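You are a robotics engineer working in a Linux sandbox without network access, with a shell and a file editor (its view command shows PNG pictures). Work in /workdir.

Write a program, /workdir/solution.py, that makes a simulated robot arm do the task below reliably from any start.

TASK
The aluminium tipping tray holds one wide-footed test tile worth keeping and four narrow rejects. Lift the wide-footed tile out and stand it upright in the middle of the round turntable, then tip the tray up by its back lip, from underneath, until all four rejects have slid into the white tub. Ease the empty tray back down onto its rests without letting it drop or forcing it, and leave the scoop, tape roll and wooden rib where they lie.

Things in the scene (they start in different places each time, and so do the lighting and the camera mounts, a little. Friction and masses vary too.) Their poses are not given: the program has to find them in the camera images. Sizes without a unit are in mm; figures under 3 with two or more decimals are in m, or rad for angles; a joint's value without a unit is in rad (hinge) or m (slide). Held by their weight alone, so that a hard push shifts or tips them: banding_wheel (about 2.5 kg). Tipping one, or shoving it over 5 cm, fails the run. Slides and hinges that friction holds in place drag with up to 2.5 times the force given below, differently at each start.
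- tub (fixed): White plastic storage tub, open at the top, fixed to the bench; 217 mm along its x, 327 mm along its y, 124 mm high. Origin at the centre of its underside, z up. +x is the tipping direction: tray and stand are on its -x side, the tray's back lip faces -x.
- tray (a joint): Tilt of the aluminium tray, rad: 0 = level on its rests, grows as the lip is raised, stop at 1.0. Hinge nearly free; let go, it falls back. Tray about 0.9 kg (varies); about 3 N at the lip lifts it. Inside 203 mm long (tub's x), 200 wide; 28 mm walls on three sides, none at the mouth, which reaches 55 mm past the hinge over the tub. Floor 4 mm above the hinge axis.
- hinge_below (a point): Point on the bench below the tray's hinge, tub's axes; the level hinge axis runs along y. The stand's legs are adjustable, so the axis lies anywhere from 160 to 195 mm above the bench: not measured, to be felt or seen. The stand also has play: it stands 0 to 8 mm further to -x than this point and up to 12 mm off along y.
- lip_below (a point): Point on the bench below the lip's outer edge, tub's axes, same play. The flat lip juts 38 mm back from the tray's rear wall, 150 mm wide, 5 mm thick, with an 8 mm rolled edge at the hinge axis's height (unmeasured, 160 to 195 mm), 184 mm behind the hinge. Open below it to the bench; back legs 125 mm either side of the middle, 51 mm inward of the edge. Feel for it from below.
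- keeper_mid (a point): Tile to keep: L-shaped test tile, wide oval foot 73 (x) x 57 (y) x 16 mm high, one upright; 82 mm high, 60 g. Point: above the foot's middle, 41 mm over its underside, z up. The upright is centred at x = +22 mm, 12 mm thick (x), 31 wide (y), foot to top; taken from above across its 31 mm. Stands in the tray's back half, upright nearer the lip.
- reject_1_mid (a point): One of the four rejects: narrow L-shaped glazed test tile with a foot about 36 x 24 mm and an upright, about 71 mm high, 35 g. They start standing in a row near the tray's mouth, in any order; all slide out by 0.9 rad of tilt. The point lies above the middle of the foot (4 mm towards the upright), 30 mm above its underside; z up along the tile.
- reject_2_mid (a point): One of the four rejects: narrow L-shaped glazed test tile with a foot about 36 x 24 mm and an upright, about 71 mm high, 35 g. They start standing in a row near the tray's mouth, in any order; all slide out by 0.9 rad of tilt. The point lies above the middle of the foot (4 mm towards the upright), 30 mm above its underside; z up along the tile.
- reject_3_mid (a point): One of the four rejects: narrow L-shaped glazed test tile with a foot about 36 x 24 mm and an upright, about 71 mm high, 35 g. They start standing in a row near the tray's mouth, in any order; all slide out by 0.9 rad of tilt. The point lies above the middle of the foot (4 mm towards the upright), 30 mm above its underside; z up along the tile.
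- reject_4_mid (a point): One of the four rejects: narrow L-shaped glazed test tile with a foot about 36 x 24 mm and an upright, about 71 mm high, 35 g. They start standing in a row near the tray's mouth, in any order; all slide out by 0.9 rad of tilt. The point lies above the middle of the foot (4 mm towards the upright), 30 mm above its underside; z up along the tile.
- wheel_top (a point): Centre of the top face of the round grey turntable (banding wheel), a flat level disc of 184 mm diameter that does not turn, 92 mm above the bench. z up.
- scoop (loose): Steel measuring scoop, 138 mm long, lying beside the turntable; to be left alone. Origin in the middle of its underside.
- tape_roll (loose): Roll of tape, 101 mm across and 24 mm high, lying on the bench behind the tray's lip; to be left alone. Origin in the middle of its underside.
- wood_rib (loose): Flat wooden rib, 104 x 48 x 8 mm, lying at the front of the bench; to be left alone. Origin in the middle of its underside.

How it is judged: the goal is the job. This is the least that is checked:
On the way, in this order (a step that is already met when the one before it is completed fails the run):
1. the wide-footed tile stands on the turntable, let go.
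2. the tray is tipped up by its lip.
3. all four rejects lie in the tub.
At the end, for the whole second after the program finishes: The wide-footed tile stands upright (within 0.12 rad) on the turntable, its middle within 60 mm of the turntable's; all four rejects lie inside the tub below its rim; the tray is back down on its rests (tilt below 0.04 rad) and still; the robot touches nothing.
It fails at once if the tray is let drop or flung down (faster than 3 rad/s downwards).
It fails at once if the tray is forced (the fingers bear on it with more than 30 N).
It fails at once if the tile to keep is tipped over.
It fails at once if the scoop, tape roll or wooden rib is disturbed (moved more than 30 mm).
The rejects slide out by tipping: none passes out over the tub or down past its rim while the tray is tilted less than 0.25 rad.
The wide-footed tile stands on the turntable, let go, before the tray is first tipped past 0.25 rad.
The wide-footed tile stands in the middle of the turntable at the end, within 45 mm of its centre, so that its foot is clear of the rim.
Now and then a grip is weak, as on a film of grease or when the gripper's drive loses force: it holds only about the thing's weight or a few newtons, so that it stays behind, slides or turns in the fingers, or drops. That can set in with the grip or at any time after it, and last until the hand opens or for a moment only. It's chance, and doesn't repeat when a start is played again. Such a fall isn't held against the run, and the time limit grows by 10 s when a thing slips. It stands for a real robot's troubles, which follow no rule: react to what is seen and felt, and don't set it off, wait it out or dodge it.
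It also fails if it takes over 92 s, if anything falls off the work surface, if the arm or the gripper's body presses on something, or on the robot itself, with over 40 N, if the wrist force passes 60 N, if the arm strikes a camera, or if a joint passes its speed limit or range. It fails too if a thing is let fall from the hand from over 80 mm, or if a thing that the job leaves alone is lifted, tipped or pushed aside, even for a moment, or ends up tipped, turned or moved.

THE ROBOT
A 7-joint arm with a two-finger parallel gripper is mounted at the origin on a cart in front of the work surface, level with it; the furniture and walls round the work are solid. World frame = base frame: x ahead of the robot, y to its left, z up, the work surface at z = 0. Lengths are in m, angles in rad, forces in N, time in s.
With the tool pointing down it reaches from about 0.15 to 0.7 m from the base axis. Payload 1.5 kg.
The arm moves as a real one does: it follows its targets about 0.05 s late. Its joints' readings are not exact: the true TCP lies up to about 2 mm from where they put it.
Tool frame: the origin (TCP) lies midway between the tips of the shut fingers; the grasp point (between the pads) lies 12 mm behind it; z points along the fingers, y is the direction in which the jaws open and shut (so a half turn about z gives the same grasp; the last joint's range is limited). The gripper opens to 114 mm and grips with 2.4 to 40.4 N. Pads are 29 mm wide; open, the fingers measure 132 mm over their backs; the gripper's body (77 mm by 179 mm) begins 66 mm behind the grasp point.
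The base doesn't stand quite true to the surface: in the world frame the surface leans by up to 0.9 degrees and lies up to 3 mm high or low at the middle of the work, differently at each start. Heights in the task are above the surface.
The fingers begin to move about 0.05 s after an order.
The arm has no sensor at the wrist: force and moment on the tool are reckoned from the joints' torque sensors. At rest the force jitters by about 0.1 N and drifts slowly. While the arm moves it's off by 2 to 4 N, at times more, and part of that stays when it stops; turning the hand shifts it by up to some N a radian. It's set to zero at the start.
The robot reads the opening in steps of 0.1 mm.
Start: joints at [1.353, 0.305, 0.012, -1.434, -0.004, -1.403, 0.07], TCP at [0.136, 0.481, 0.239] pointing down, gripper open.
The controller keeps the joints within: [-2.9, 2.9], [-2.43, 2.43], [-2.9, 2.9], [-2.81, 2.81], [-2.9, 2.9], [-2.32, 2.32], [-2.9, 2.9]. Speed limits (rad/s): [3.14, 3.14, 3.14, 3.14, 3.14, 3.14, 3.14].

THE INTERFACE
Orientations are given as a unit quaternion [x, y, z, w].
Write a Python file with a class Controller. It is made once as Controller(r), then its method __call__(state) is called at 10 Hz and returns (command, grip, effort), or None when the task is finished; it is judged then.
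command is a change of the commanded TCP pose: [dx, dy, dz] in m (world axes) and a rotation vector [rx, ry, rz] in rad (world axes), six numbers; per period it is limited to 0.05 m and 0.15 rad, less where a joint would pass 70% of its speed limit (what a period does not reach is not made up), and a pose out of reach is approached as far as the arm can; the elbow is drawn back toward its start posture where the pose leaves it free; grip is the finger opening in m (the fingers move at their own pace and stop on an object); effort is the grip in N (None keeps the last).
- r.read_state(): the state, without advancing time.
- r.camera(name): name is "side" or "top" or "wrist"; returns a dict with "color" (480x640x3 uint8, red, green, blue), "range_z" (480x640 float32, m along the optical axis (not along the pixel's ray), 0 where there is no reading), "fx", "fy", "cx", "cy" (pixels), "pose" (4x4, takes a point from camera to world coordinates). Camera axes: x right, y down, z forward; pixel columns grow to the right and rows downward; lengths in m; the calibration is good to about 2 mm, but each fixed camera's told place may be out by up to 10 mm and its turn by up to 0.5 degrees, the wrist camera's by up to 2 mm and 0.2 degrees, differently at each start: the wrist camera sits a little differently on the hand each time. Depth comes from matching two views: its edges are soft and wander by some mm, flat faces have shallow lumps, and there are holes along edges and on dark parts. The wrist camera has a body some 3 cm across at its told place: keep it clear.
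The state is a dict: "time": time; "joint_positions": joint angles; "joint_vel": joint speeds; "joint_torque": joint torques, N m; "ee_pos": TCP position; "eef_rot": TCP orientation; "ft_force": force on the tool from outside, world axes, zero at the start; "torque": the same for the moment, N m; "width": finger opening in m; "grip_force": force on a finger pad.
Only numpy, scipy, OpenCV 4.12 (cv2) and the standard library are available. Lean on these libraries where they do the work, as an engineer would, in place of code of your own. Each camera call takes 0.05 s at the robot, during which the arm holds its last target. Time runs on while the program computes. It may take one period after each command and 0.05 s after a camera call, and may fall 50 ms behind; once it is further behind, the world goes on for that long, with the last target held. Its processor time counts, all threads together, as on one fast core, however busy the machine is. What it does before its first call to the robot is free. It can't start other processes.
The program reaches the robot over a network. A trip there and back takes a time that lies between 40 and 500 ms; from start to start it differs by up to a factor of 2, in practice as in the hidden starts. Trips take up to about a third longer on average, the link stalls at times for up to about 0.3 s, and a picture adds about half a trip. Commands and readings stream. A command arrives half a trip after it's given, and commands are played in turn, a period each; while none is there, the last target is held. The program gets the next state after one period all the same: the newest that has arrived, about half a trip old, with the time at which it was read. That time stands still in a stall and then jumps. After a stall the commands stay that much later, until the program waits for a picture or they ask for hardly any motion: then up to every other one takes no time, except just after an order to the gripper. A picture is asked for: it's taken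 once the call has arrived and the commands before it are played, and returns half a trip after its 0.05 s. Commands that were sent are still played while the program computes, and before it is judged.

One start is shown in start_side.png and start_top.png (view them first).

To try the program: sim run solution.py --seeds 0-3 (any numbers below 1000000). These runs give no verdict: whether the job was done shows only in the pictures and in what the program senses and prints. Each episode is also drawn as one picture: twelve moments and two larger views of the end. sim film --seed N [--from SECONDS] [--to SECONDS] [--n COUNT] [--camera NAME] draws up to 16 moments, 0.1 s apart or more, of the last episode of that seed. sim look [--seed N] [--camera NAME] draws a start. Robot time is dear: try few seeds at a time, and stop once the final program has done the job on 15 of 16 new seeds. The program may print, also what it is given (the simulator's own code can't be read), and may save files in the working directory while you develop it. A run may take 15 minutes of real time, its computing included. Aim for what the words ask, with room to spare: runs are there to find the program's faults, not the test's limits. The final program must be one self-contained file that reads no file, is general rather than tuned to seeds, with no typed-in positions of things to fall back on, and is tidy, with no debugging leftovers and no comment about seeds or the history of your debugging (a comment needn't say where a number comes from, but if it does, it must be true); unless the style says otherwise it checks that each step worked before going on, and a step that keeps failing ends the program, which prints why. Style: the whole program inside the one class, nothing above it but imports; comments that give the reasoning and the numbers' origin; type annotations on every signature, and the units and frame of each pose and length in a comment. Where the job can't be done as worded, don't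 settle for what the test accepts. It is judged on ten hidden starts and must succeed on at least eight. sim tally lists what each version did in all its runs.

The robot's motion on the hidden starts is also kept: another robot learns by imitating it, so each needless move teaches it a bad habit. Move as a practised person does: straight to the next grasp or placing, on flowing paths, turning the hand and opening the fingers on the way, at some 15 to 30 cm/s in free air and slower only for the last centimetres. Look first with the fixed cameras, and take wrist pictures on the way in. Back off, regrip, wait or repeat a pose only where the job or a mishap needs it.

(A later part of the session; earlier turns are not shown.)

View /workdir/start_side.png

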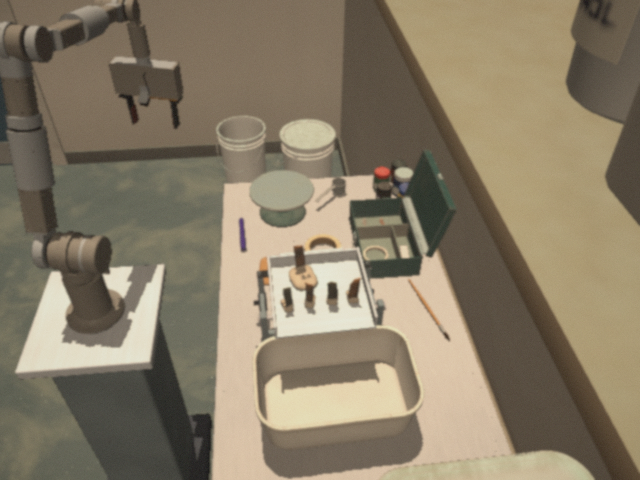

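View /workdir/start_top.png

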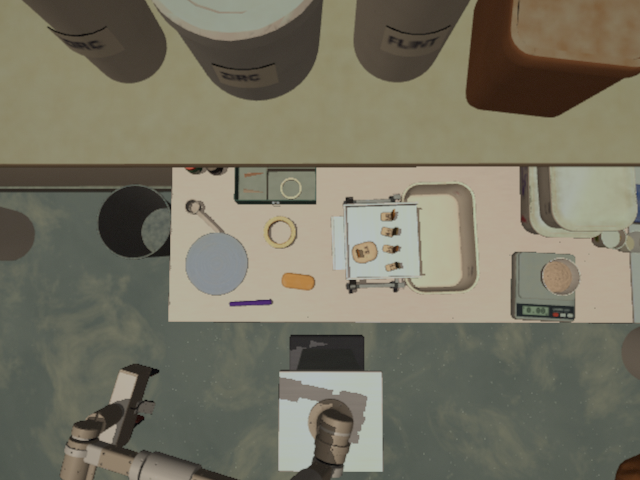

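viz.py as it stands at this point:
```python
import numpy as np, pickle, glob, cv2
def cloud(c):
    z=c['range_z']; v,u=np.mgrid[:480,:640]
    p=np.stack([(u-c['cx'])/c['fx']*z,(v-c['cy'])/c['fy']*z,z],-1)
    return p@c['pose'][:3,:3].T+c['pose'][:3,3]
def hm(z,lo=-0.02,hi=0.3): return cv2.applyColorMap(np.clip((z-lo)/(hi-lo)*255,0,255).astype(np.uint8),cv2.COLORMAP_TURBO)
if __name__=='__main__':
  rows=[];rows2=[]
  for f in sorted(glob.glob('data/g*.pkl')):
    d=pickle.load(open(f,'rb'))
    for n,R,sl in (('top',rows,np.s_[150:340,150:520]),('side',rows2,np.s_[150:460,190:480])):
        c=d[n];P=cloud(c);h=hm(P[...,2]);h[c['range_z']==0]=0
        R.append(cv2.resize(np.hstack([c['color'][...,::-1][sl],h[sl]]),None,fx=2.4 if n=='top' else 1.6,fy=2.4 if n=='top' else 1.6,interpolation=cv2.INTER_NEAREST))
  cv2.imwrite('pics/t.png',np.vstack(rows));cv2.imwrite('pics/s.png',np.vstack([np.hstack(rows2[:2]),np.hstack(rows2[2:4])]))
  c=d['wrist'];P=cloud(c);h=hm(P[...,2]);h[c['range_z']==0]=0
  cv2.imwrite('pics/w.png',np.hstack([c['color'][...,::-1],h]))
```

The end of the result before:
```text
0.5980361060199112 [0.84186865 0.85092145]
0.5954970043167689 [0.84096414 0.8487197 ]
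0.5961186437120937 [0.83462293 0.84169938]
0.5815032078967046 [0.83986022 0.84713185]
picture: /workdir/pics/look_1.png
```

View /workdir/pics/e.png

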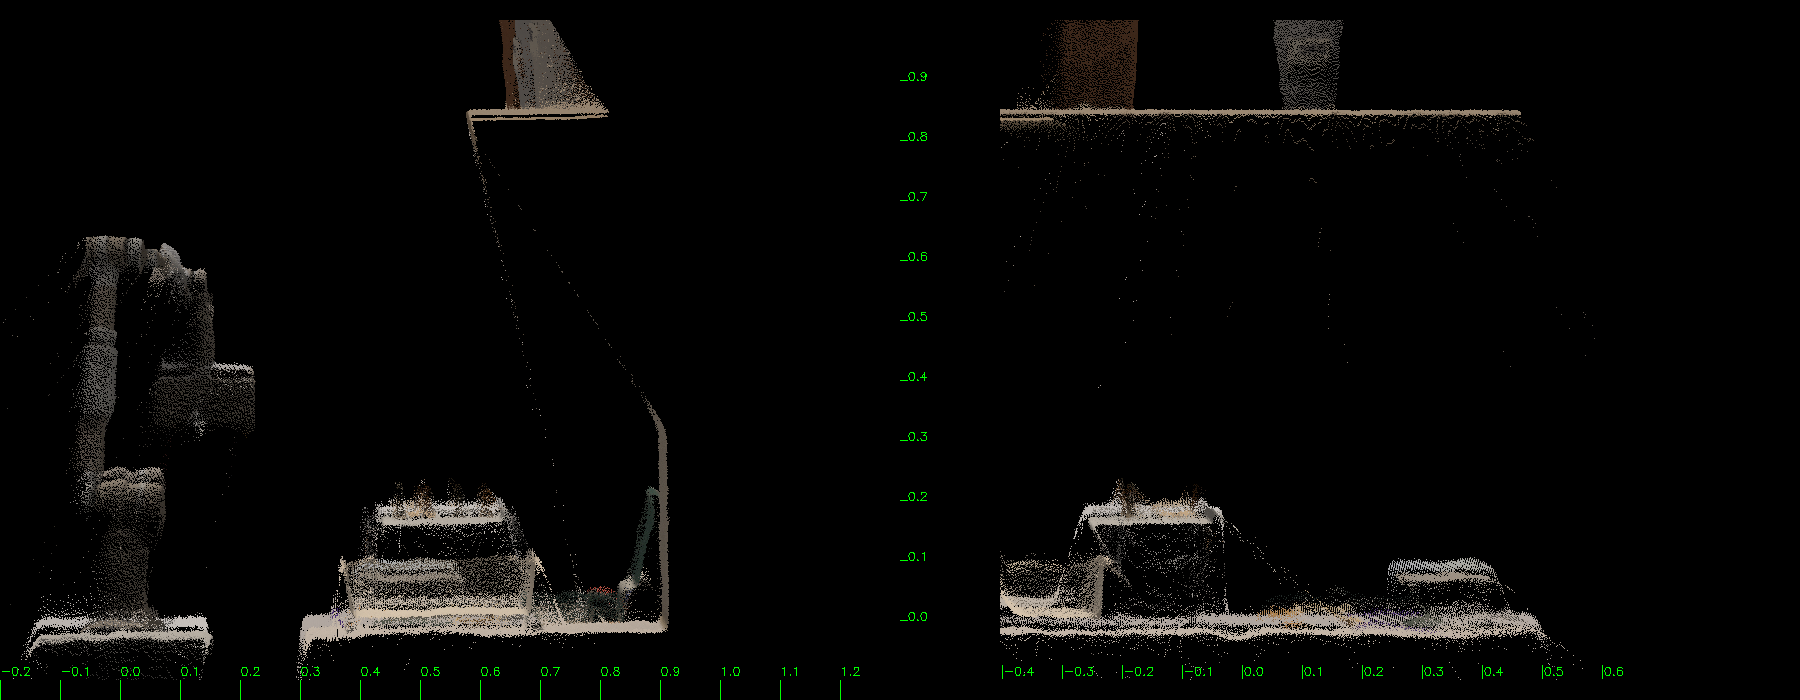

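```bash
cd /workdir; cat > probe.py <<'E'
import numpy as np, pickle, os, cv2, time
from scipy.spatial.transform import Rotation as R
from scipy.optimize import least_squares
def cloud(c):
    z=c['range_z']; v,u=np.mgrid[:480,:640]
    p=np.stack([(u-c['cx'])/c['fx']*z,(v-c['cy'])/c['fy']*z,z],-1)
    return p@c['pose'][:3,:3].T+c['pose'][:3,3]
def sdf(p):
    def box(x0,x1,w):
        d=np.stack([abs(p[:,0]-(x0+x1)/2)-(x1-x0)/2,abs(p[:,1])-w],1)
        return np.linalg.norm(np.maximum(d,0),axis=1)+np.minimum(d.max(1),0)
    return np.minimum(box(-.150,.055,.102),box(-.188,0,.075))
def loc(p,x):
    c,s=np.cos(x[2]),np.sin(x[2]); return (p-x[:2])@np.array([[c,-s],[s,c]])
def survey(c):
    P=cloud(c); ok=(c['range_z']>0)&(np.hypot(P[...,0],P[...,1])<0.85)&(P[...,0]>0.25)
    q=P[ok&(abs(P[...,2])<0.03)][::5]; k=np.array([0,0,np.median(q[:,2])]);A=np.c_[q[:,:2],np.ones(len(q))]
    for t in(.012,.006,.004,.003):
        m=abs(A@k-q[:,2])<t;k=np.linalg.lstsq(A[m],q[m,2],rcond=None)[0]
    h=P[...,2]-P[...,:2]@k[:2]-k[2]
    m=(ok&(h>.15)&(h<.28)).astype(np.uint8); m=cv2.morphologyEx(m,cv2.MORPH_OPEN,np.ones((3,3)))
    n,l,st,_=cv2.connectedComponentsWithStats(m);i=1+st[1:,4].argmax()
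    z=np.median(P[l==i][:,2]);cs=max(cv2.findContours((l==i).astype(np.uint8),0,1)[0],key=len)[:,0]
    d=np.c_[(cs[:,0]-c['cx'])/c['fx'],(cs[:,1]-c['cy'])/c['fy'],np.ones(len(cs))]@c['pose'][:3,:3].T
    e=(c['pose'][:3,3]+d*((z-c['pose'][2,3])/d[:,2:]))[:,:2]
    mid=P[l==i][:,:2].mean(0)
    X=[np.r_[mid+.062*np.array([np.cos(a),np.sin(a)]),a] for a in np.arange(-np.pi,np.pi,.08)]
    x=min(X,key=lambda x:np.minimum(abs(sdf(loc(e,x))),.012).mean())
    r=least_squares(lambda x:sdf(loc(e,x))-x[3],np.r_[x,0],loss='cauchy',f_scale=.003)
    return k,r.x,z,np.median(h[l==i]),np.median(abs(r.fun))
class Controller:
    def __init__(self,r):
        self.r=r;self.d={'log':[],'top':r.camera('top'),'side':r.camera('side'),'w':[]};self.g=self.run();self.grip=.114
        s=r.read_state();self.p=s['ee_pos'].copy();self.R=R.from_quat(s['eef_rot'])
    def __call__(self,s):
        self.d['log'].append(dict(s,cp=self.p.copy(),cq=self.R.as_quat()))
        c=next(self.g,None)
        if c is None: pickle.dump(self.d,open(f'/workdir/data/p_{int(self.tag*1e4)}.pkl','wb'));return None
        return c,self.grip,20
    def go(self,p,Q,T):
        p0=self.p.copy();Q0=self.R;rv=(Q*Q0.inv()).as_rotvec();n=int(T*10)
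        for i in range(1,n+1):
            s=(1-np.cos(np.pi*i/n))/2;pn=p0+(p-p0)*s;Qn=R.from_rotvec(rv*s)*Q0
            c=np.r_[pn-self.p,(Qn*self.R.inv()).as_rotvec()];self.p=pn;self.R=Qn;yield c
    def hold(self,n):
        for i in range(n): yield np.zeros(6)
    def snap(self): self.d['w'].append((self.r.camera('wrist'),len(self.d['log'])))
    def run(self):
        k,x,z,h,_=survey(self.d['top']);self.tag=x[0];print(x,z,h);self.d['x']=x
        f=np.array([np.cos(x[2]),np.sin(x[2]),0]);H=np.r_[x[:2],h];up=np.array([0,0,1.])
        def Q(a):
            zz=f*np.cos(a)-up*np.sin(a);xx=-f*np.sin(a)-up*np.cos(a);return R.from_matrix(np.c_[xx,np.cross(zz,xx),zz])
        self.grip=.075
        yield from self.go(H-f*.30+up*.14,Q(np.pi/2),2.5);self.snap()
        yield from self.go(H-f*.13+up*.14,Q(np.pi/2),1.2);self.snap()
        yield from self.hold(8);self.snap()
        self.grip=0
        yield from self.go(H-f*.25+up*.08,Q(1.),1.5)
        yield from self.go(H-f*.24-up*.02,Q(.5),1.5);self.snap();self.d['side2']=self.r.camera('side');self.d['top2']=self.r.camera('top')
        yield from self.hold(8)
        yield from self.go(H-f*.24+up*.15,Q(1.05),2)
        yield from self.hold(8)
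if __name__=='__main__':
    import glob
    for f in sorted(glob.glob('data/g*')):
        t=time.time();print(survey(pickle.load(open(f,'rb'))['top']),time.time()-t)
E
python3 probe.py
```

```text
(array([0.0040362 , 0.0072056 , 0.00708154]), array([ 6.06345774e-01, -2.06009548e-01, -1.82419651e+00,  8.43132221e-04]), np.float64(0.19301056779139714), np.float64(0.1845557382735409), np.float64(0.0030741020028045747)) 0.06258416175842285
(array([ 0.00903157,  0.01184261, -0.00291697]), array([ 0.58211892, -0.20517563, -1.79707933, -0.00233756]), np.float64(0.1712110749701361), np.float64(0.1705126129895758), np.float64(0.004107388487861646)) 0.03173232078552246
(array([-0.01106908,  0.00597382,  0.01090112]), array([ 0.53645159, -0.11284845, -1.45233755, -0.00220823]), np.float64(0.19755764519203134), np.float64(0.1929263904219658), np.float64(0.0032316196630173518)) 0.029141902923583984
(array([ 0.01568069, -0.00018846, -0.00701387]), array([ 0.53041851, -0.21002132, -1.60792462, -0.00334047]), np.float64(0.18468804473865252), np.float64(0.1832599101516159), np.float64(0.004262485654816024)) 0.0420529842376709
```

```bash
cd /workdir; sim run probe.py --seeds 0-2; cat > v2.py <<'E'
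from viz import *
rows=[]
for f in sorted(glob.glob('data/p_*.pkl')):
    d=pickle.load(open(f,'rb'))
    r=[]
    for i in (0,2):
        c=d['w'][i][0];P=cloud(c);h=hm(P[...,2],0.14,0.3);h[c['range_z']==0]=0
        r+=[c['color'][:400,60:580,::-1],h[:400,60:580]]
    rows.append(np.hstack(r))
cv2.imwrite('pics/w.png',np.vstack(rows))
cv2.imwrite('pics/s.png',np.hstack([d['w'][3][0]['color'],d['side2']['color'],d['top2']['color']])[...,::-1])
E
python3 v2.py
```

View /workdir/pics/w.png

View /workdir/pics/s.png

```text
seed 0: ran (15.2 s)
  peaks (forces smoothed over 0.04 s; joint_speed as a share of its limit): {'wrist_N': 3.04, 'joint_speed': 0.72}
  printed:
    [ 6.06345774e-01 -2.06009548e-01 -1.82419651e+00  8.43132221e-04] 0.19301056779139714 0.1845557382735409
seed 1: ran (15.44 s, 0.05 s of it while the program computed)
  peaks (forces smoothed over 0.04 s; joint_speed as a share of its limit): {'wrist_N': 1.14, 'joint_speed': 0.3}
  printed:
    [ 0.53645159 -0.11284845 -1.45233755 -0.00220823] 0.19755764519203134 0.1929263904219658
seed 2: ran (14.59 s, 0.05 s of it while the program computed)
  peaks (forces smoothed over 0.04 s; joint_speed as a share of its limit): {'wrist_N': 1.23, 'joint_speed': 0.3}
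  printed:
    [ 0.58211892 -0.20517563 -1.79707933 -0.00233756] 0.1712110749701361 0.1705126129895758
seed 0 drawn, picture: /workdir/pics/film_7_0.png
seed 1 drawn, picture: /workdir/pics/film_7_1.png
seed 2 drawn, picture: /workdir/pics/film_7_2.png
3 run
```

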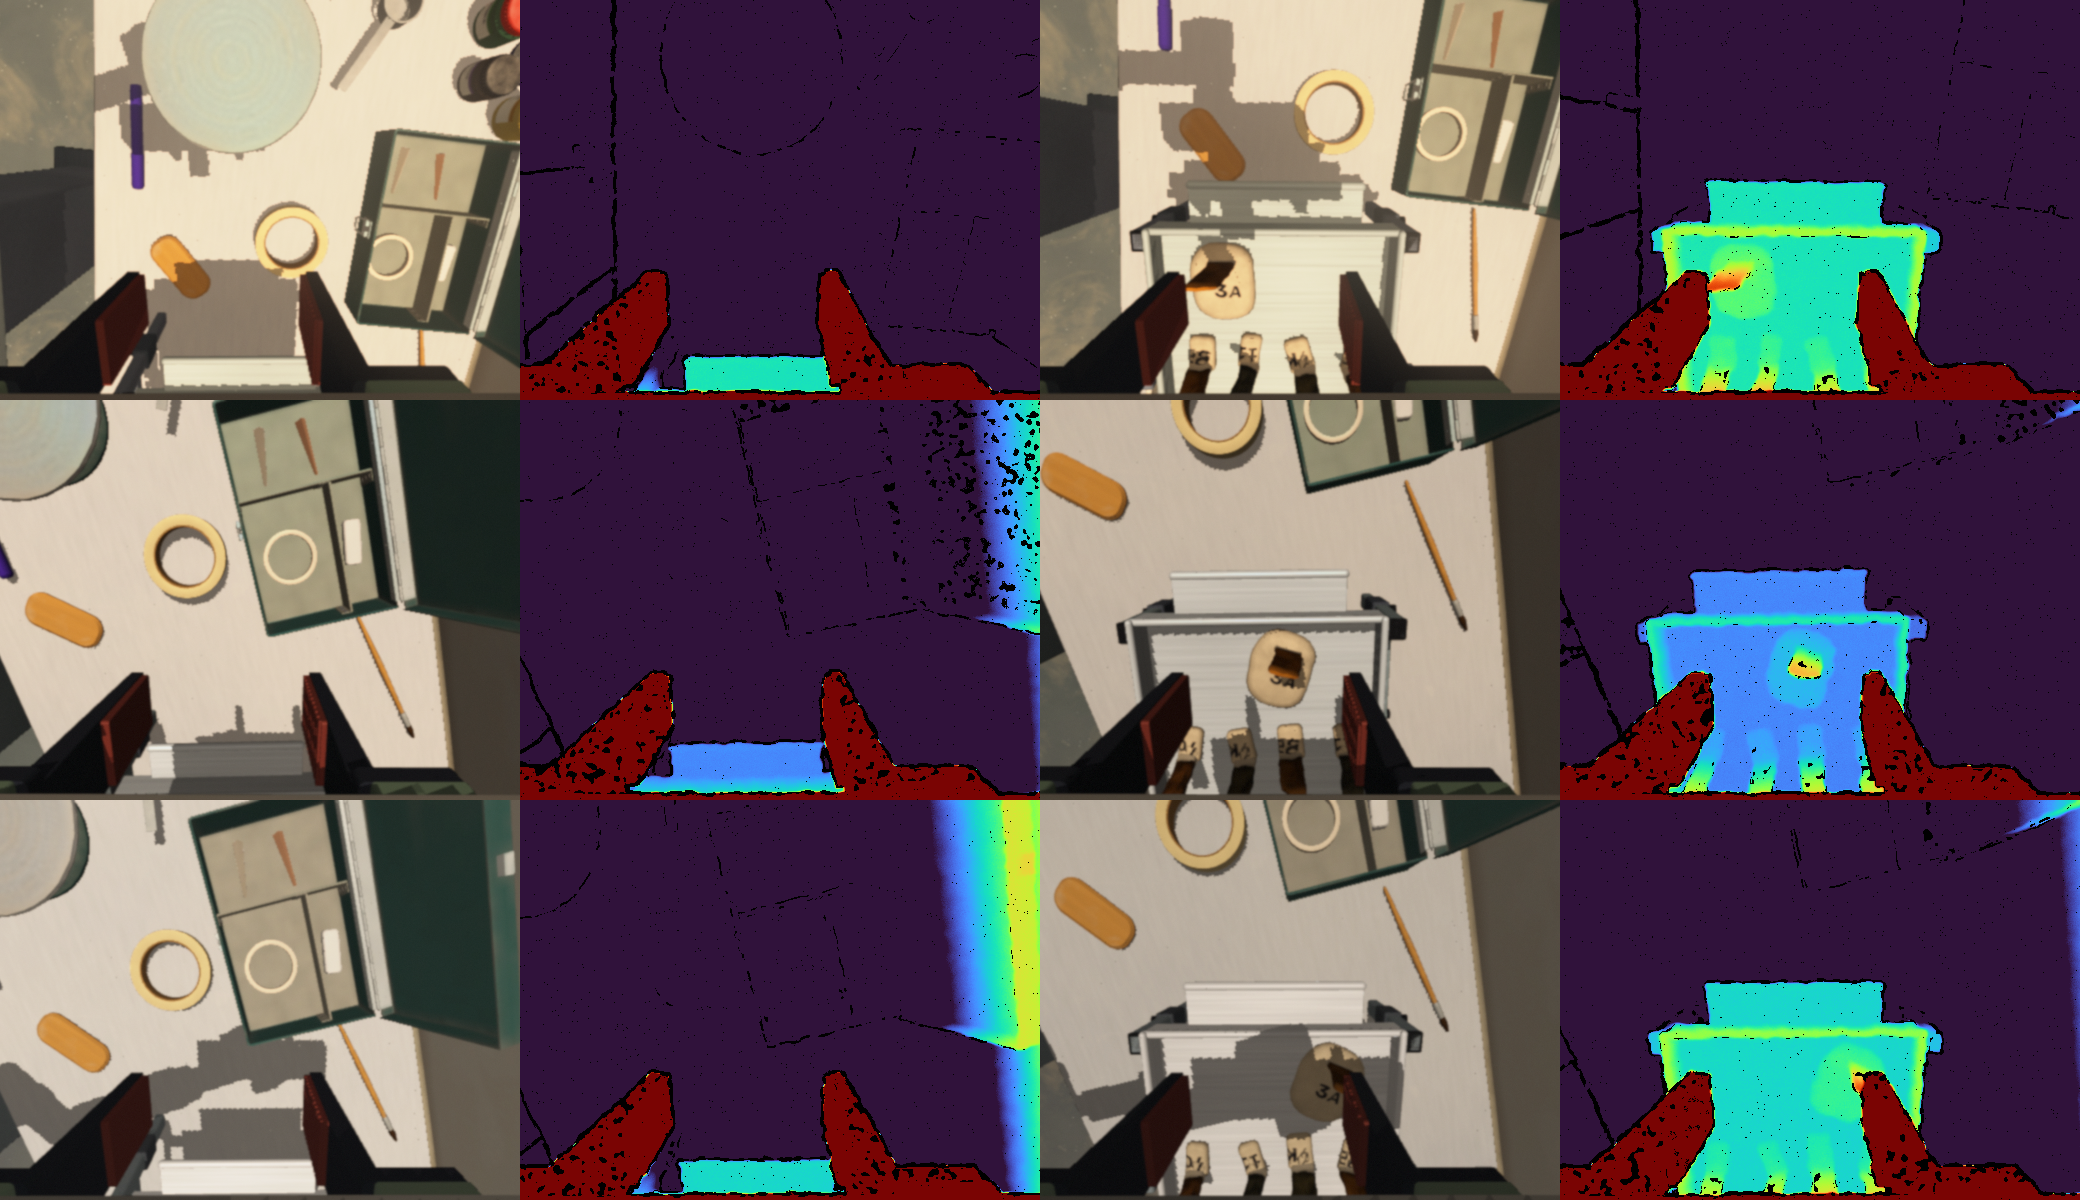

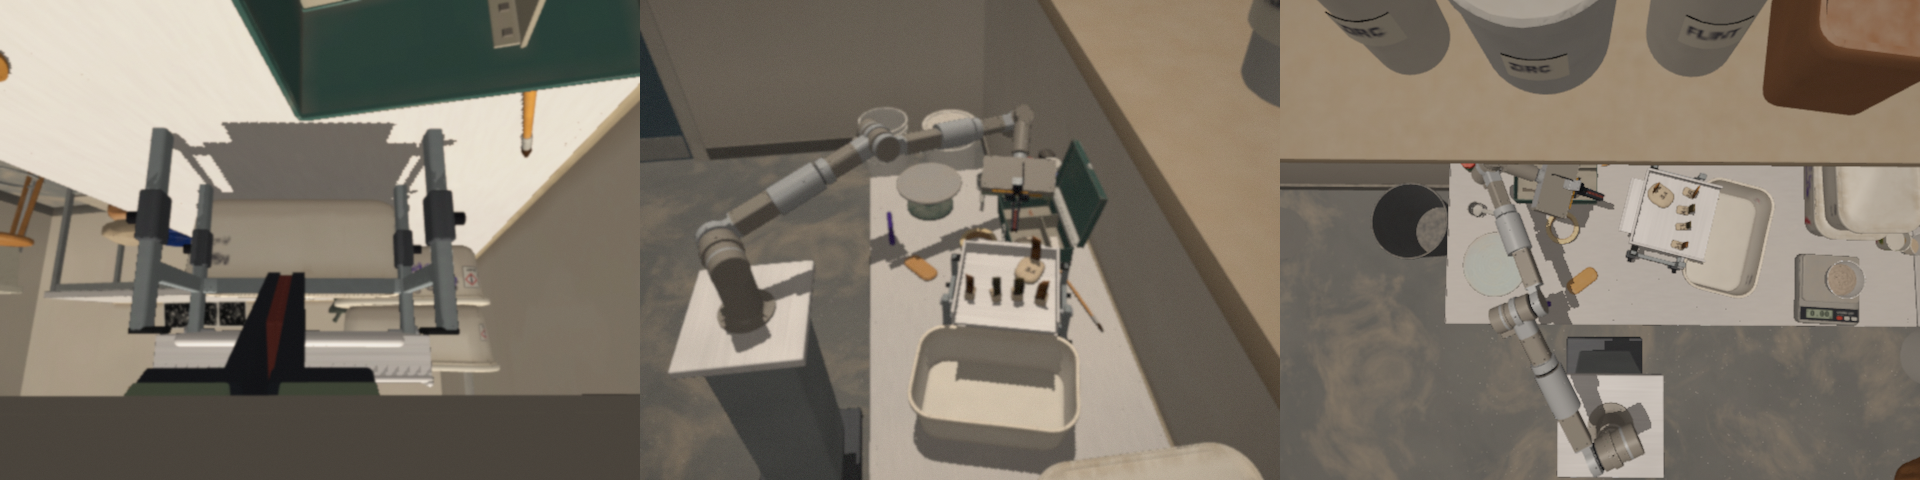

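```bash
cd /workdir; cat > kin.py <<'E'
import numpy as np,pickle,glob
from scipy.spatial.transform import Rotation as R
from scipy.optimize import least_squares
np.set_printoptions(precision=4,suppress=True,linewidth=200)
AX=np.array([[0,0,1],[0,1,0],[0,0,1],[0,-1,0],[0,0,1],[0,-1,0],[0,0,1.]])
def fk(q,o,AX=AX,full=False):
    q=np.atleast_2d(q);p=np.zeros((len(q),3));Q=R.identity(len(q));ps=[];ax=[]
    for i in range(7):
        p=p+Q.apply(o[i]);ps.append(p);ax.append(Q.apply(AX[i]));Q=Q*R.from_rotvec(q[:,i:i+1]*AX[i])
    p=p+Q.apply(o[7])
    return (p,Q,ps,ax) if full else (p,Q)
if __name__=='__main__':
    L=[s for f in sorted(glob.glob('data/p_*')) for s in pickle.load(open(f,'rb'))['log']]
    q=np.array([s['joint_positions'] for s in L]);p=np.array([s['ee_pos'] for s in L]);Q=R.from_quat([s['eef_rot'] for s in L])
    e=(fk(q,np.zeros((8,3)))[1].inv()*Q);print(e.mean().as_rotvec(),(e*e.mean().inv()).magnitude().max())
    r=least_squares(lambda x:np.r_[(fk(q,x.reshape(8,3))[0]-p).ravel(),x*1e-3],np.zeros(24));print(r.x.reshape(8,3),abs(r.fun).max())
    np.save('o.npy',r.x.reshape(8,3))
    for s in pickle.load(open(sorted(glob.glob('data/p_*'))[-1],'rb'))['log'][::3]:
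        print(round(s['time'],2),s['joint_positions'].round(2),((s['ee_pos']-s['cp'])*1e3).round(1),round((R.from_quat(s['cq'])*R.from_quat(s['eef_rot']).inv()).magnitude(),3),s['ft_force'].round(1),s['width'])
E
python3 kin.py
```

```text
[0.     0.     3.1416] 1.5062988131331382e-15
[[ 0.     -0.      0.101 ]
 [ 0.      0.0288  0.101 ]
 [-0.      0.0288  0.2192]
 [ 0.     -0.0281  0.2192]
 [-0.     -0.0281  0.1859]
 [ 0.     -0.0174  0.1859]
 [ 0.     -0.0174  0.1597]
 [-0.      0.      0.1597]] 0.00021919484277371318
0.54 [ 1.35  0.3   0.01 -1.44  0.   -1.4   0.07] [0. 0. 0.] 0.0 [-0.2 -1.   0. ] 0.11424
0.83 [ 1.35  0.3   0.01 -1.44  0.   -1.4   0.07] [-19.2  13.9  -2.8] 0.001 [-0.7  0.2  0.9] 0.112404
1.16 [ 1.31  0.28 -0.01 -1.45  0.   -1.41  0.  ] [-45.6  36.4  -5.6] 0.008 [-1.7  0.4  0.5] 0.078234
1.46 [ 1.2   0.25 -0.05 -1.47  0.01 -1.42 -0.16] [-68.4  53.3  -9. ] 0.009 [-0.3  0.2 -0.6] 0.07497
1.73 [ 1.04  0.24 -0.11 -1.45  0.03 -1.45 -0.38] [-90.9  66.4 -13.2] 0.005 [ 0.  1. -1.] 0.07497
2.06 [ 0.79  0.31 -0.16 -1.32  0.05 -1.52 -0.67] [-85.3  61.3 -10.2] 0.005 [-2.   0.  -1.5] 0.07497
2.36 [ 0.54  0.44 -0.15 -1.09  0.06 -1.61 -0.9 ] [-73.4  52.3  -7.9] 0.01 [-2.   0.8 -1.3] 0.07497
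2.66 [ 0.33  0.61 -0.09 -0.78  0.05 -1.75 -1.04] [-51.6  36.2  -4. ] 0.011 [-1.8  0.7 -0.5] 0.07497
2.95 [ 0.2   0.8   0.   -0.39 -0.   -1.94 -1.11] [-23.2  14.8   1.3] 0.011 [-0.8 -0.1  0.7] 0.07497
3.59 [ 0.13  0.91  0.59 -0.13 -0.55 -2.12 -1.12] [-0.9 17.7 -2.5] 0.013 [-0.5  0.5 -1.3] 0.07497
3.91 [ 0.05  0.82  0.53 -0.35 -0.43 -2.01 -1.09] [ 7.6 51.7 -2. ] 0.017 [-0.4  1.6 -1. ] 0.07497
4.2 [-0.05  0.72  0.47 -0.53 -0.33 -1.92 -1.14] [10.7 62.9 -1.5] 0.014 [-0.5  2.1  0.1] 0.07497
4.5 [-0.16  0.67  0.41 -0.64 -0.27 -1.87 -1.23] [ 3.6 36.1 -1.2] 0.008 [-0.9 -0.5 -0.9] 0.07497
5.16 [-0.2   0.65  0.37 -0.67 -0.23 -1.85 -1.29] [-3.   9.4 -1.6] 0.014 [-2.2 -0.6 -0.4] 0.07497
5.44 [-0.19  0.65  0.35 -0.67 -0.22 -1.85 -1.3 ] [-4.3  8.1 -1.9] 0.012 [-0.5 -0.9 -0.3] 0.07497
5.74 [-0.18  0.65  0.33 -0.66 -0.21 -1.84 -1.3 ] [-4.1  6.9  0.4] 0.012 [ 0.  -0.  -0.6] 0.07497
6.39 [-0.17  0.65  0.3  -0.66 -0.2  -1.84 -1.31] [-6.1 -4.7  3.9] 0.05 [ 0.3  0.3 -0.8] 0.07191
6.69 [-0.1   0.67  0.27 -0.65 -0.25 -1.85 -1.28] [ -9.2 -18.6  11.4] 0.125 [ 0.4  0.4 -1.4] 0.039372
7.0 [ 0.04  0.74  0.22 -0.61 -0.37 -1.88 -1.21] [ -8.4 -21.1  13.1] 0.15 [-1.2 -0.5 -1.9] 0.00459
7.28 [ 0.19  0.85  0.17 -0.51 -0.5  -1.95 -1.17] [ -7.2 -11.4   9.5] 0.132 [-0.8  0.1 -2.2] 0.000408
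7.6 [ 0.29  0.99  0.13 -0.34 -0.61 -2.06 -1.19] [-2.8  5.7 -0.5] 0.05 [ 0.6 -0.2 -2.9] 0.000408
7.89 [ 0.32  1.06  0.11 -0.24 -0.65 -2.11 -1.21] [-1.6 12.1  5.6] 0.051 [-0.3 -0.  -2.8] 0.000408
8.18 [ 0.33  1.07  0.06 -0.28 -0.66 -2.09 -1.2 ] [-1.8  6.  22.7] 0.115 [-1.5 -1.1 -1.9] 0.000408
8.48 [ 0.37  1.12  0.   -0.35 -0.69 -2.06 -1.17] [-2.5 11.3 25.7] 0.137 [-0.2 -1.6 -2. ] 0.000408
8.78 [ 0.41  1.19 -0.06 -0.38 -0.74 -2.06 -1.15] [-2.7 10.3 20.6] 0.113 [-0.9 -1.1 -2.8] 0.000408
9.07 [ 0.43  1.27 -0.11 -0.38 -0.79 -2.06 -1.14] [-3.4  7.4  5.2] 0.04 [-1.3 -2.3 -3.8] 0.000408
10.39 [ 0.44  1.3  -0.14 -0.37 -0.79 -2.06 -1.14] [-3.4  6.9 -1.6] 0.011 [-1.7 -2.5 -3.5] 0.000408
10.68 [ 0.45  1.31 -0.16 -0.37 -0.78 -2.06 -1.14] [-3.4  6.8 -1.4] 0.01 [-0.9 -1.9 -3.2] 0.000408
10.99 [ 0.45  1.31 -0.17 -0.36 -0.77 -2.06 -1.15] [-3.3  6.7 -2.6] 0.012 [-1.3 -1.4 -3. ] 0.000408
11.3 [ 0.45  1.31 -0.18 -0.36 -0.75 -2.06 -1.15] [ -3.5   7.2 -18.9] 0.051 [-2.6 -1.7 -4.2] 0.000408
11.57 [ 0.44  1.27 -0.18 -0.36 -0.72 -2.06 -1.17] [ -3.2   7.3 -30.5] 0.097 [-0.2 -1.4 -4.4] 0.000408
11.88 [ 0.42  1.21 -0.16 -0.32 -0.68 -2.08 -1.21] [ -3.2   6.5 -34.8] 0.114 [-0.2 -2.3 -2.9] 0.000408
12.18 [ 0.38  1.2  -0.18 -0.14 -0.59 -2.16 -1.3 ] [ -4.2   6.6 -32.4] 0.106 [-1.4  0.4 -4.3] 0.000408
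12.46 [ 0.32  1.22 -0.48  0.04 -0.22 -2.23 -1.36] [ -8.3   5.2 -31.8] 0.093 [-1.1 -0.6 -3.2] 0.000408
12.76 [ 0.24  1.2  -0.87  0.12  0.28 -2.25 -1.33] [-13.2   3.5 -19.2] 0.051 [-0.6  0.9 -2.4] 0.000408
13.09 [ 0.13  1.16 -1.43  0.2   0.94 -2.23 -1.28] [-13.1  -1.2  -5.7] 0.029 [-1.3 -0.3 -3.3] 0.000408
13.39 [ 0.14  1.15 -1.5   0.18  1.01 -2.21 -1.29] [-12.6   3.3  -6.3] 0.029 [-1.6  0.1 -2.3] 0.000408
13.68 [ 0.14  1.15 -1.5   0.18  1.01 -2.21 -1.29] [-12.7   2.8  -6.7] 0.026 [-1.6 -0.8 -2.8] 0.000408
```

```bash
cd /workdir; cat > v3.py <<'E'
from kin import *
for f in sorted(glob.glob('data/p_*'))[:2]:
    d=pickle.load(open(f,'rb'));L=d['log']
    for i in list(range(22,30))+list(range(35,48))+list(range(74,86))+[len(L)-1]:
        s=L[i];print(i,round(s['time'],2),s['joint_positions'].round(2),((s['ee_pos']-s['cp'])*1e3).round(1),(R.from_quat(s['cq'])*R.from_quat(s['eef_rot']).inv()).as_rotvec().round(3),s['ft_force'].round(1),s['width'])
    for c,i in d['w']:
        s=L[i];T=np.eye(4);T[:3,:3]=R.from_quat(s['eef_rot']).as_matrix();T[:3,3]=s['ee_pos'];X=np.linalg.inv(T)@c['pose'];print(i,X[:3,3],R.from_matrix(X[:3,:3]).as_rotvec())
from viz import cloud
c=d['w'][3][0];s=L[d['w'][3][1]];P=cloud(c)[c['range_z']>0];q=R.from_quat(s['eef_rot']).inv().apply(P-s['ee_pos'])
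for z in np.arange(-.08,.01,.005):
    m=(abs(q[:,2]-z)<.0025)&(abs(q[:,1])<.03)&(abs(q[:,0])<.04)
    if m.sum()>5:print(round(z,3),m.sum(),np.percentile(q[m,0],[10,50,90]),np.percentile(q[m,1],[2,98]))
E
python3 v3.py
```

```text
22 2.85 [ 0.6   0.33 -0.13 -1.18  0.04 -1.64 -1.16] [-31.3  21.   -5. ] [-0.001  0.002  0.041] [0.9 1.2 0.2] 0.07497
23 2.96 [ 0.55  0.35 -0.13 -1.14  0.04 -1.65 -1.21] [-23.1  13.8  -2.8] [-0.     0.002  0.035] [1.3 0.9 0.3] 0.07497
24 3.05 [ 0.52  0.37 -0.12 -1.11  0.04 -1.67 -1.24] [-16.8   9.2  -1.3] [-0.001  0.002  0.028] [ 1.5  1.3 -0.2] 0.07497
25 3.15 [ 0.5   0.38 -0.11 -1.08  0.04 -1.68 -1.27] [-9.1  3.3  0.8] [-0.002  0.003  0.02 ] [ 1.3  2.  -0.5] 0.07497
26 3.62 [ 0.46  0.4  -0.09 -1.04  0.03 -1.7  -1.3 ] [2.1 3.  2.1] [-0.002  0.002  0.002] [ 2.   1.8 -1.2] 0.07497
27 3.73 [ 0.47  0.4  -0.09 -1.04  0.04 -1.7  -1.3 ] [ 0.8 12.8  2. ] [-0.003  0.002 -0.001] [ 0.7  2.9 -1.3] 0.07497
28 3.83 [ 0.46  0.4  -0.08 -1.04  0.03 -1.69 -1.3 ] [ 0.3 25.4  1.9] [-0.003  0.003 -0.   ] [ 0.6  3.1 -2.3] 0.07497
29 3.92 [ 0.46  0.4  -0.08 -1.04  0.03 -1.69 -1.3 ] [-0.2 40.2  1.9] [-0.004  0.005  0.001] [1.5 2.9 2. ] 0.07497
35 4.53 [ 0.26  0.37 -0.09 -1.09  0.03 -1.68 -1.51] [-1.3 45.2  1.5] [-0.001  0.002  0.003] [ 0.3  2.  -0.1] 0.07497
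36 4.62 [ 0.22  0.37 -0.09 -1.09  0.03 -1.68 -1.54] [-0.  34.4  1.5] [-0.001  0.002  0.005] [ 1.6  1.5 -0.1] 0.07497
37 4.72 [ 0.19  0.37 -0.09 -1.09  0.03 -1.68 -1.57] [ 1.  19.7  1.6] [-0.     0.002  0.009] [0.6 2.  0.3] 0.07497
38 5.2 [ 0.15  0.37 -0.09 -1.09  0.03 -1.68 -1.62] [ 3.2 -0.   2.3] [-0.004  0.005  0.004] [1.2 2.7 1.2] 0.07497
39 5.28 [ 0.15  0.37 -0.09 -1.09  0.03 -1.68 -1.62] [3.3 0.5 2.5] [-0.004  0.005  0.003] [1.  3.  0.3] 0.07497
40 5.4 [ 0.15  0.37 -0.08 -1.09  0.03 -1.68 -1.62] [3.6 1.2 2.4] [-0.003  0.005  0.001] [1.3 1.6 1.6] 0.07497
41 5.5 [ 0.15  0.37 -0.08 -1.09  0.03 -1.68 -1.61] [4.  2.1 2.3] [-0.003  0.005 -0.001] [0.4 1.  0.4] 0.07497
42 5.6 [ 0.14  0.37 -0.07 -1.09  0.03 -1.68 -1.61] [4.4 1.9 2.1] [-0.003  0.005 -0.   ] [-0.9  2.1  0.2] 0.07497
43 5.69 [ 0.14  0.37 -0.07 -1.09  0.03 -1.68 -1.61] [4.8 1.2 2. ] [-0.003  0.005  0.001] [-0.1  1.8  0.4] 0.07497
44 5.8 [ 0.13  0.37 -0.06 -1.09  0.03 -1.68 -1.61] [5.2 0.7 1.9] [-0.003  0.006  0.003] [0.4 0.7 0.5] 0.07497
45 5.9 [ 0.13  0.37 -0.06 -1.09  0.02 -1.68 -1.61] [5.1 0.3 1.6] [-0.003  0.005  0.003] [-0.3  1.9  0.2] 0.07497
46 6.35 [ 0.12  0.36 -0.05 -1.09  0.02 -1.68 -1.6 ] [ 4.2 -1.5  2.7] [-0.009  0.004  0.004] [-1.2  2.1 -0.3] 0.07497
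47 6.45 [ 0.12  0.36 -0.05 -1.09  0.02 -1.68 -1.6 ] [ 4.6 -5.3  4.7] [-0.028  0.002  0.004] [-1.1  2.3 -0.1] 0.07497
74 9.17 [ 0.82  0.75 -0.16 -1.37 -0.7  -1.65 -0.84] [ 3.8  3.5 13.9] [-0.072 -0.004 -0.008] [ 0.7  4.3 -0.1] 0.000408
75 9.22 [ 0.83  0.76 -0.16 -1.37 -0.71 -1.65 -0.83] [ 3.9  2.7 11.4] [-0.056 -0.002 -0.007] [1.3 5.1 0.6] 0.000408
76 10.42 [ 0.84  0.8  -0.18 -1.38 -0.72 -1.65 -0.81] [ 4.  -0.2  2.1] [-0.003  0.006 -0.003] [1.1 3.5 0.7] 0.000408
77 10.5 [ 0.84  0.8  -0.18 -1.38 -0.72 -1.65 -0.81] [ 4.  -0.2  2.1] [-0.003  0.006 -0.003] [1.6 4.2 1.2] 0.000408
78 10.62 [ 0.84  0.8  -0.18 -1.38 -0.72 -1.65 -0.81] [ 3.7 -0.3  2.1] [-0.003  0.006 -0.002] [2.  3.9 0.2] 0.000408
79 10.72 [ 0.85  0.8  -0.19 -1.38 -0.72 -1.65 -0.81] [ 3.4 -0.7  2.5] [-0.002  0.006 -0.001] [1.3 3.5 0.4] 0.000408
80 10.82 [ 0.85  0.8  -0.19 -1.38 -0.72 -1.65 -0.81] [ 3.4 -0.8  2.2] [-0.002  0.005 -0.001] [2.  3.8 0.5] 0.000408
81 10.92 [ 0.85  0.8  -0.19 -1.38 -0.72 -1.65 -0.81] [ 3.3 -0.8  1.9] [-0.002  0.005 -0.002] [2.1 4.2 0.2] 0.000408
82 10.97 [ 0.85  0.8  -0.2  -1.38 -0.72 -1.65 -0.81] [ 3.2 -0.9  1.8] [-0.002  0.004 -0.002] [2.  4.3 0.5] 0.000408
83 11.12 [ 0.85  0.8  -0.2  -1.38 -0.71 -1.65 -0.82] [ 3.4 -0.6  1.8] [-0.002  0.005 -0.002] [ 1.8  4.6 -0.5] 0.000408
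84 11.22 [ 0.85  0.81 -0.2  -1.38 -0.71 -1.64 -0.82] [ 3.6 -0.4  0.9] [ 0.001  0.006 -0.002] [1.3 3.6 0.1] 0.000408
85 11.31 [ 0.86  0.81 -0.2  -1.38 -0.71 -1.64 -0.82] [ 3.7 -0.2 -2.2] [ 0.011  0.007 -0.002] [ 1.3  3.  -0.2] 0.000408
111 13.89 [ 0.65  0.48 -0.14 -1.06 -0.42 -1.8  -1.22] [3.9 0.3 1.9] [-0.004  0.006  0.   ] [ 1.5  3.7 -0.7] 0.000408
26 [ 0.0709  0.016  -0.1649] [-0.2086 -0.2004  1.5661]
38 [ 0.0715  0.0154 -0.1637] [-0.2043 -0.208   1.5652]
46 [ 0.0727  0.0161 -0.1642] [-0.2057 -0.205   1.5603]
76 [ 0.0727  0.0154 -0.1651] [-0.2035 -0.2017  1.5594]
22 2.73 [ 0.28  0.62 -0.09 -0.78  0.05 -1.74 -1.11] [-25.6  16.3   0.3] [-0.     0.006  0.011] [ 1.7 -0.2 -1.2] 0.07497
23 2.83 [ 0.24  0.66 -0.07 -0.7   0.04 -1.78 -1.13] [-18.9  11.    1.2] [-0.     0.006  0.01 ] [-0.6 -0.7 -1.6] 0.07497
24 2.92 [ 0.22  0.7  -0.05 -0.63  0.03 -1.81 -1.15] [-12.8   6.5   2.1] [-0.     0.007  0.01 ] [ 0.5 -0.1 -1.1] 0.07497
25 3.03 [ 0.19  0.73 -0.03 -0.56  0.02 -1.84 -1.16] [-4.7  0.1  3.1] [0.    0.007 0.009] [ 1.  -1.8 -0.7] 0.07497
26 3.37 [ 0.18  0.76 -0.   -0.51  0.   -1.87 -1.16] [3.3 1.3 3.4] [-0.001  0.006  0.004] [ 1.3 -0.4  0.2] 0.07497
27 3.48 [ 0.18  0.76  0.   -0.51  0.   -1.87 -1.16] [ 5.2 12.5  2.8] [-0.003  0.005  0.   ] [-0.  -0.7  0.5] 0.07497
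28 3.57 [ 0.18  0.76  0.01 -0.51 -0.   -1.87 -1.16] [ 8.9 23.6  1.4] [-0.002  0.005  0.001] [0.4 0.6 0.9] 0.07497
29 3.68 [ 0.16  0.74  0.01 -0.54 -0.   -1.85 -1.18] [10.7 30.8 -1.5] [-0.002  0.    -0.   ] [ 0.8 -0.1 -0.3] 0.07497
35 4.28 [-0.01  0.63  0.   -0.73 -0.   -1.77 -1.35] [10.4 27.6  0. ] [-0.001  0.001  0.002] [ 1.3  0.5 -0. ] 0.07497
36 4.38 [-0.04  0.63  0.   -0.75 -0.   -1.77 -1.38] [ 8.1 17.3  0.4] [-0.001  0.001  0.006] [ 1.4 -0.4  0.3] 0.07497
37 4.48 [-0.06  0.62  0.   -0.76 -0.   -1.76 -1.4 ] [5.  6.6 1.1] [-0.     0.001  0.009] [ 0.4 -1.1 -0.9] 0.07497
38 4.83 [-0.08  0.61  0.01 -0.77 -0.01 -1.76 -1.41] [3.  0.8 1.9] [-0.002  0.003  0.003] [ 0.6  0.  -0.5] 0.07497
39 4.92 [-0.08  0.61  0.01 -0.77 -0.01 -1.76 -1.41] [3.5 3.1 1.9] [-0.003  0.004 -0.001] [ 0.1 -0.2 -0.2] 0.07497
40 5.02 [-0.08  0.61  0.02 -0.77 -0.01 -1.76 -1.41] [3.4 2.5 2. ] [-0.001  0.004 -0.001] [ 0.3 -0.1 -0.7] 0.07497
41 5.12 [-0.08  0.61  0.02 -0.77 -0.01 -1.76 -1.41] [3.4 2.  2. ] [-0.001  0.004  0.   ] [ 0.3 -0.6 -0.8] 0.07497
42 5.21 [-0.08  0.61  0.03 -0.77 -0.01 -1.76 -1.41] [3.4 1.3 2. ] [-0.001  0.004  0.002] [-0.4 -0.9  0.5] 0.07497
43 5.32 [-0.09  0.61  0.03 -0.77 -0.02 -1.76 -1.41] [3.3 0.7 2. ] [-0.001  0.004  0.003] [-0.2 -0.4  0.1] 0.07497
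44 5.41 [-0.09  0.61  0.04 -0.77 -0.02 -1.76 -1.4 ] [3.3 0.3 2. ] [-0.001  0.004  0.004] [-0.9 -0.1  1.2] 0.07497
45 5.52 [-0.09  0.61  0.04 -0.77 -0.02 -1.76 -1.4 ] [3.3 0.  2. ] [-0.001  0.004  0.004] [-1.1 -0.   0.8] 0.07497
46 5.87 [-0.09  0.61  0.05 -0.77 -0.03 -1.76 -1.4 ] [ 3.  -1.4  2.7] [-0.007  0.006  0.005] [-0.8 -0.4  1.4] 0.07497
47 5.97 [-0.09  0.61  0.05 -0.77 -0.03 -1.76 -1.4 ] [ 2.1 -5.6  4.5] [-0.023  0.01   0.006] [-0.3  0.1  1.1] 0.074154
74 8.68 [ 0.49  1.15 -0.19 -0.68 -0.67 -1.91 -1.02] [3.2 1.5 8.4] [-0.039  0.013 -0.003] [-0.4  1.1 -0.6] 0.000408
75 8.77 [ 0.49  1.16 -0.2  -0.68 -0.68 -1.91 -1.02] [2.7 0.5 4.8] [-0.021  0.007 -0.002] [-0.2 -0.9 -0.4] 0.000408
76 9.6 [ 0.5   1.18 -0.21 -0.68 -0.69 -1.91 -1.02] [ 3.3 -0.2  2.1] [-0.     0.006 -0.001] [-0.6 -0.8 -0. ] 0.000408
77 9.62 [ 0.5   1.18 -0.21 -0.68 -0.69 -1.91 -1.02] [ 3.3 -0.2  2.1] [-0.     0.006 -0.001] [-0.6 -0.7  0.2] 0.000408
78 9.8 [ 0.5   1.18 -0.21 -0.68 -0.69 -1.91 -1.02] [ 3.3 -0.1  2.4] [-0.     0.007 -0.001] [-0.8 -0.2  0.2] 0.000408
79 9.9 [ 0.5   1.18 -0.21 -0.68 -0.69 -1.91 -1.02] [ 3.2 -0.   2.5] [-0.     0.007 -0.001] [-0.3 -0.6 -1.5] 0.000408
80 10.0 [ 0.5   1.18 -0.21 -0.67 -0.69 -1.91 -1.02] [ 3.1 -0.   2.6] [-0.     0.007 -0.   ] [-0.4 -0.8 -0.9] 0.000408
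81 10.08 [ 0.5   1.18 -0.22 -0.67 -0.68 -1.91 -1.02] [ 3.1 -0.   2.4] [-0.001  0.007 -0.001] [-0.1 -0.2 -1.3] 0.000408
82 10.2 [ 0.5   1.18 -0.22 -0.67 -0.68 -1.91 -1.02] [3.2 0.  2.2] [-0.001  0.006 -0.001] [ 0.1 -0.6 -1.3] 0.000408
83 10.3 [ 0.5   1.18 -0.22 -0.67 -0.68 -1.91 -1.02] [3.2 0.  2.1] [-0.001  0.006 -0.001] [ 0.2 -0.8 -1.5] 0.000408
84 10.39 [ 0.5   1.18 -0.22 -0.67 -0.68 -1.91 -1.02] [3.2 0.  1. ] [ 0.003  0.005 -0.001] [ 0.1 -0.7 -1.3] 0.000408
85 10.5 [ 0.5   1.18 -0.22 -0.67 -0.68 -1.91 -1.02] [ 3.2  0.  -2.1] [ 0.012  0.003 -0.001] [ 0.  -0.9 -1.6] 0.000408
111 13.1 [ 0.32  0.94 -0.07 -0.31 -0.47 -2.1  -1.27] [3.2 0.1 2. ] [-0.002  0.006  0.002] [ 0.4 -0.7  0.1] 0.000408
26 [ 0.0697  0.0152 -0.1648] [-0.207  -0.2065  1.5651]
38 [ 0.0708  0.0161 -0.1641] [-0.2052 -0.209   1.5656]
46 [ 0.0727  0.0157 -0.1644] [-0.2058 -0.2049  1.5604]
76 [ 0.0734  0.015  -0.1637] [-0.2036 -0.2049  1.5568]
-0.08 369 [0.0101 0.0149 0.0168] [-0.0281  0.0284]
-0.075 441 [0.0069 0.013  0.0138] [-0.0189  0.0247]
-0.07 547 [0.0058 0.0129 0.0135] [-0.0175  0.0169]
-0.065 446 [0.0039 0.0126 0.0133] [-0.0141  0.0102]
-0.06 457 [-0.0003  0.0125  0.0133] [-0.0117  0.0146]
-0.055 450 [0.     0.0127 0.0137] [-0.0118  0.0091]
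-0.05 683 [-0.0021  0.0084  0.0136] [-0.0108  0.0092]
-0.045 432 [0.0035 0.0122 0.0133] [-0.0124  0.009 ]
-0.04 266 [0.0117 0.0124 0.0132] [-0.0141  0.0091]
-0.035 275 [0.0111 0.0125 0.0132] [-0.0152  0.0087]
-0.03 249 [0.0116 0.0127 0.0132] [-0.0124  0.0087]
-0.025 223 [0.0115 0.0127 0.0133] [-0.017   0.0086]
-0.02 205 [0.0114 0.0129 0.0134] [-0.0138  0.0086]
-0.015 166 [0.0113 0.0128 0.0133] [-0.015   0.0082]
-0.01 155 [0.011  0.0127 0.0134] [-0.0166  0.0079]
-0.005 129 [0.012  0.0127 0.0134] [-0.0117  0.0076]
0.0 59 [0.0043 0.0119 0.0128] [-0.0183  0.0076]
0.005 32 [-0.0176  0.0098  0.0115] [-0.0265  0.0078]
```

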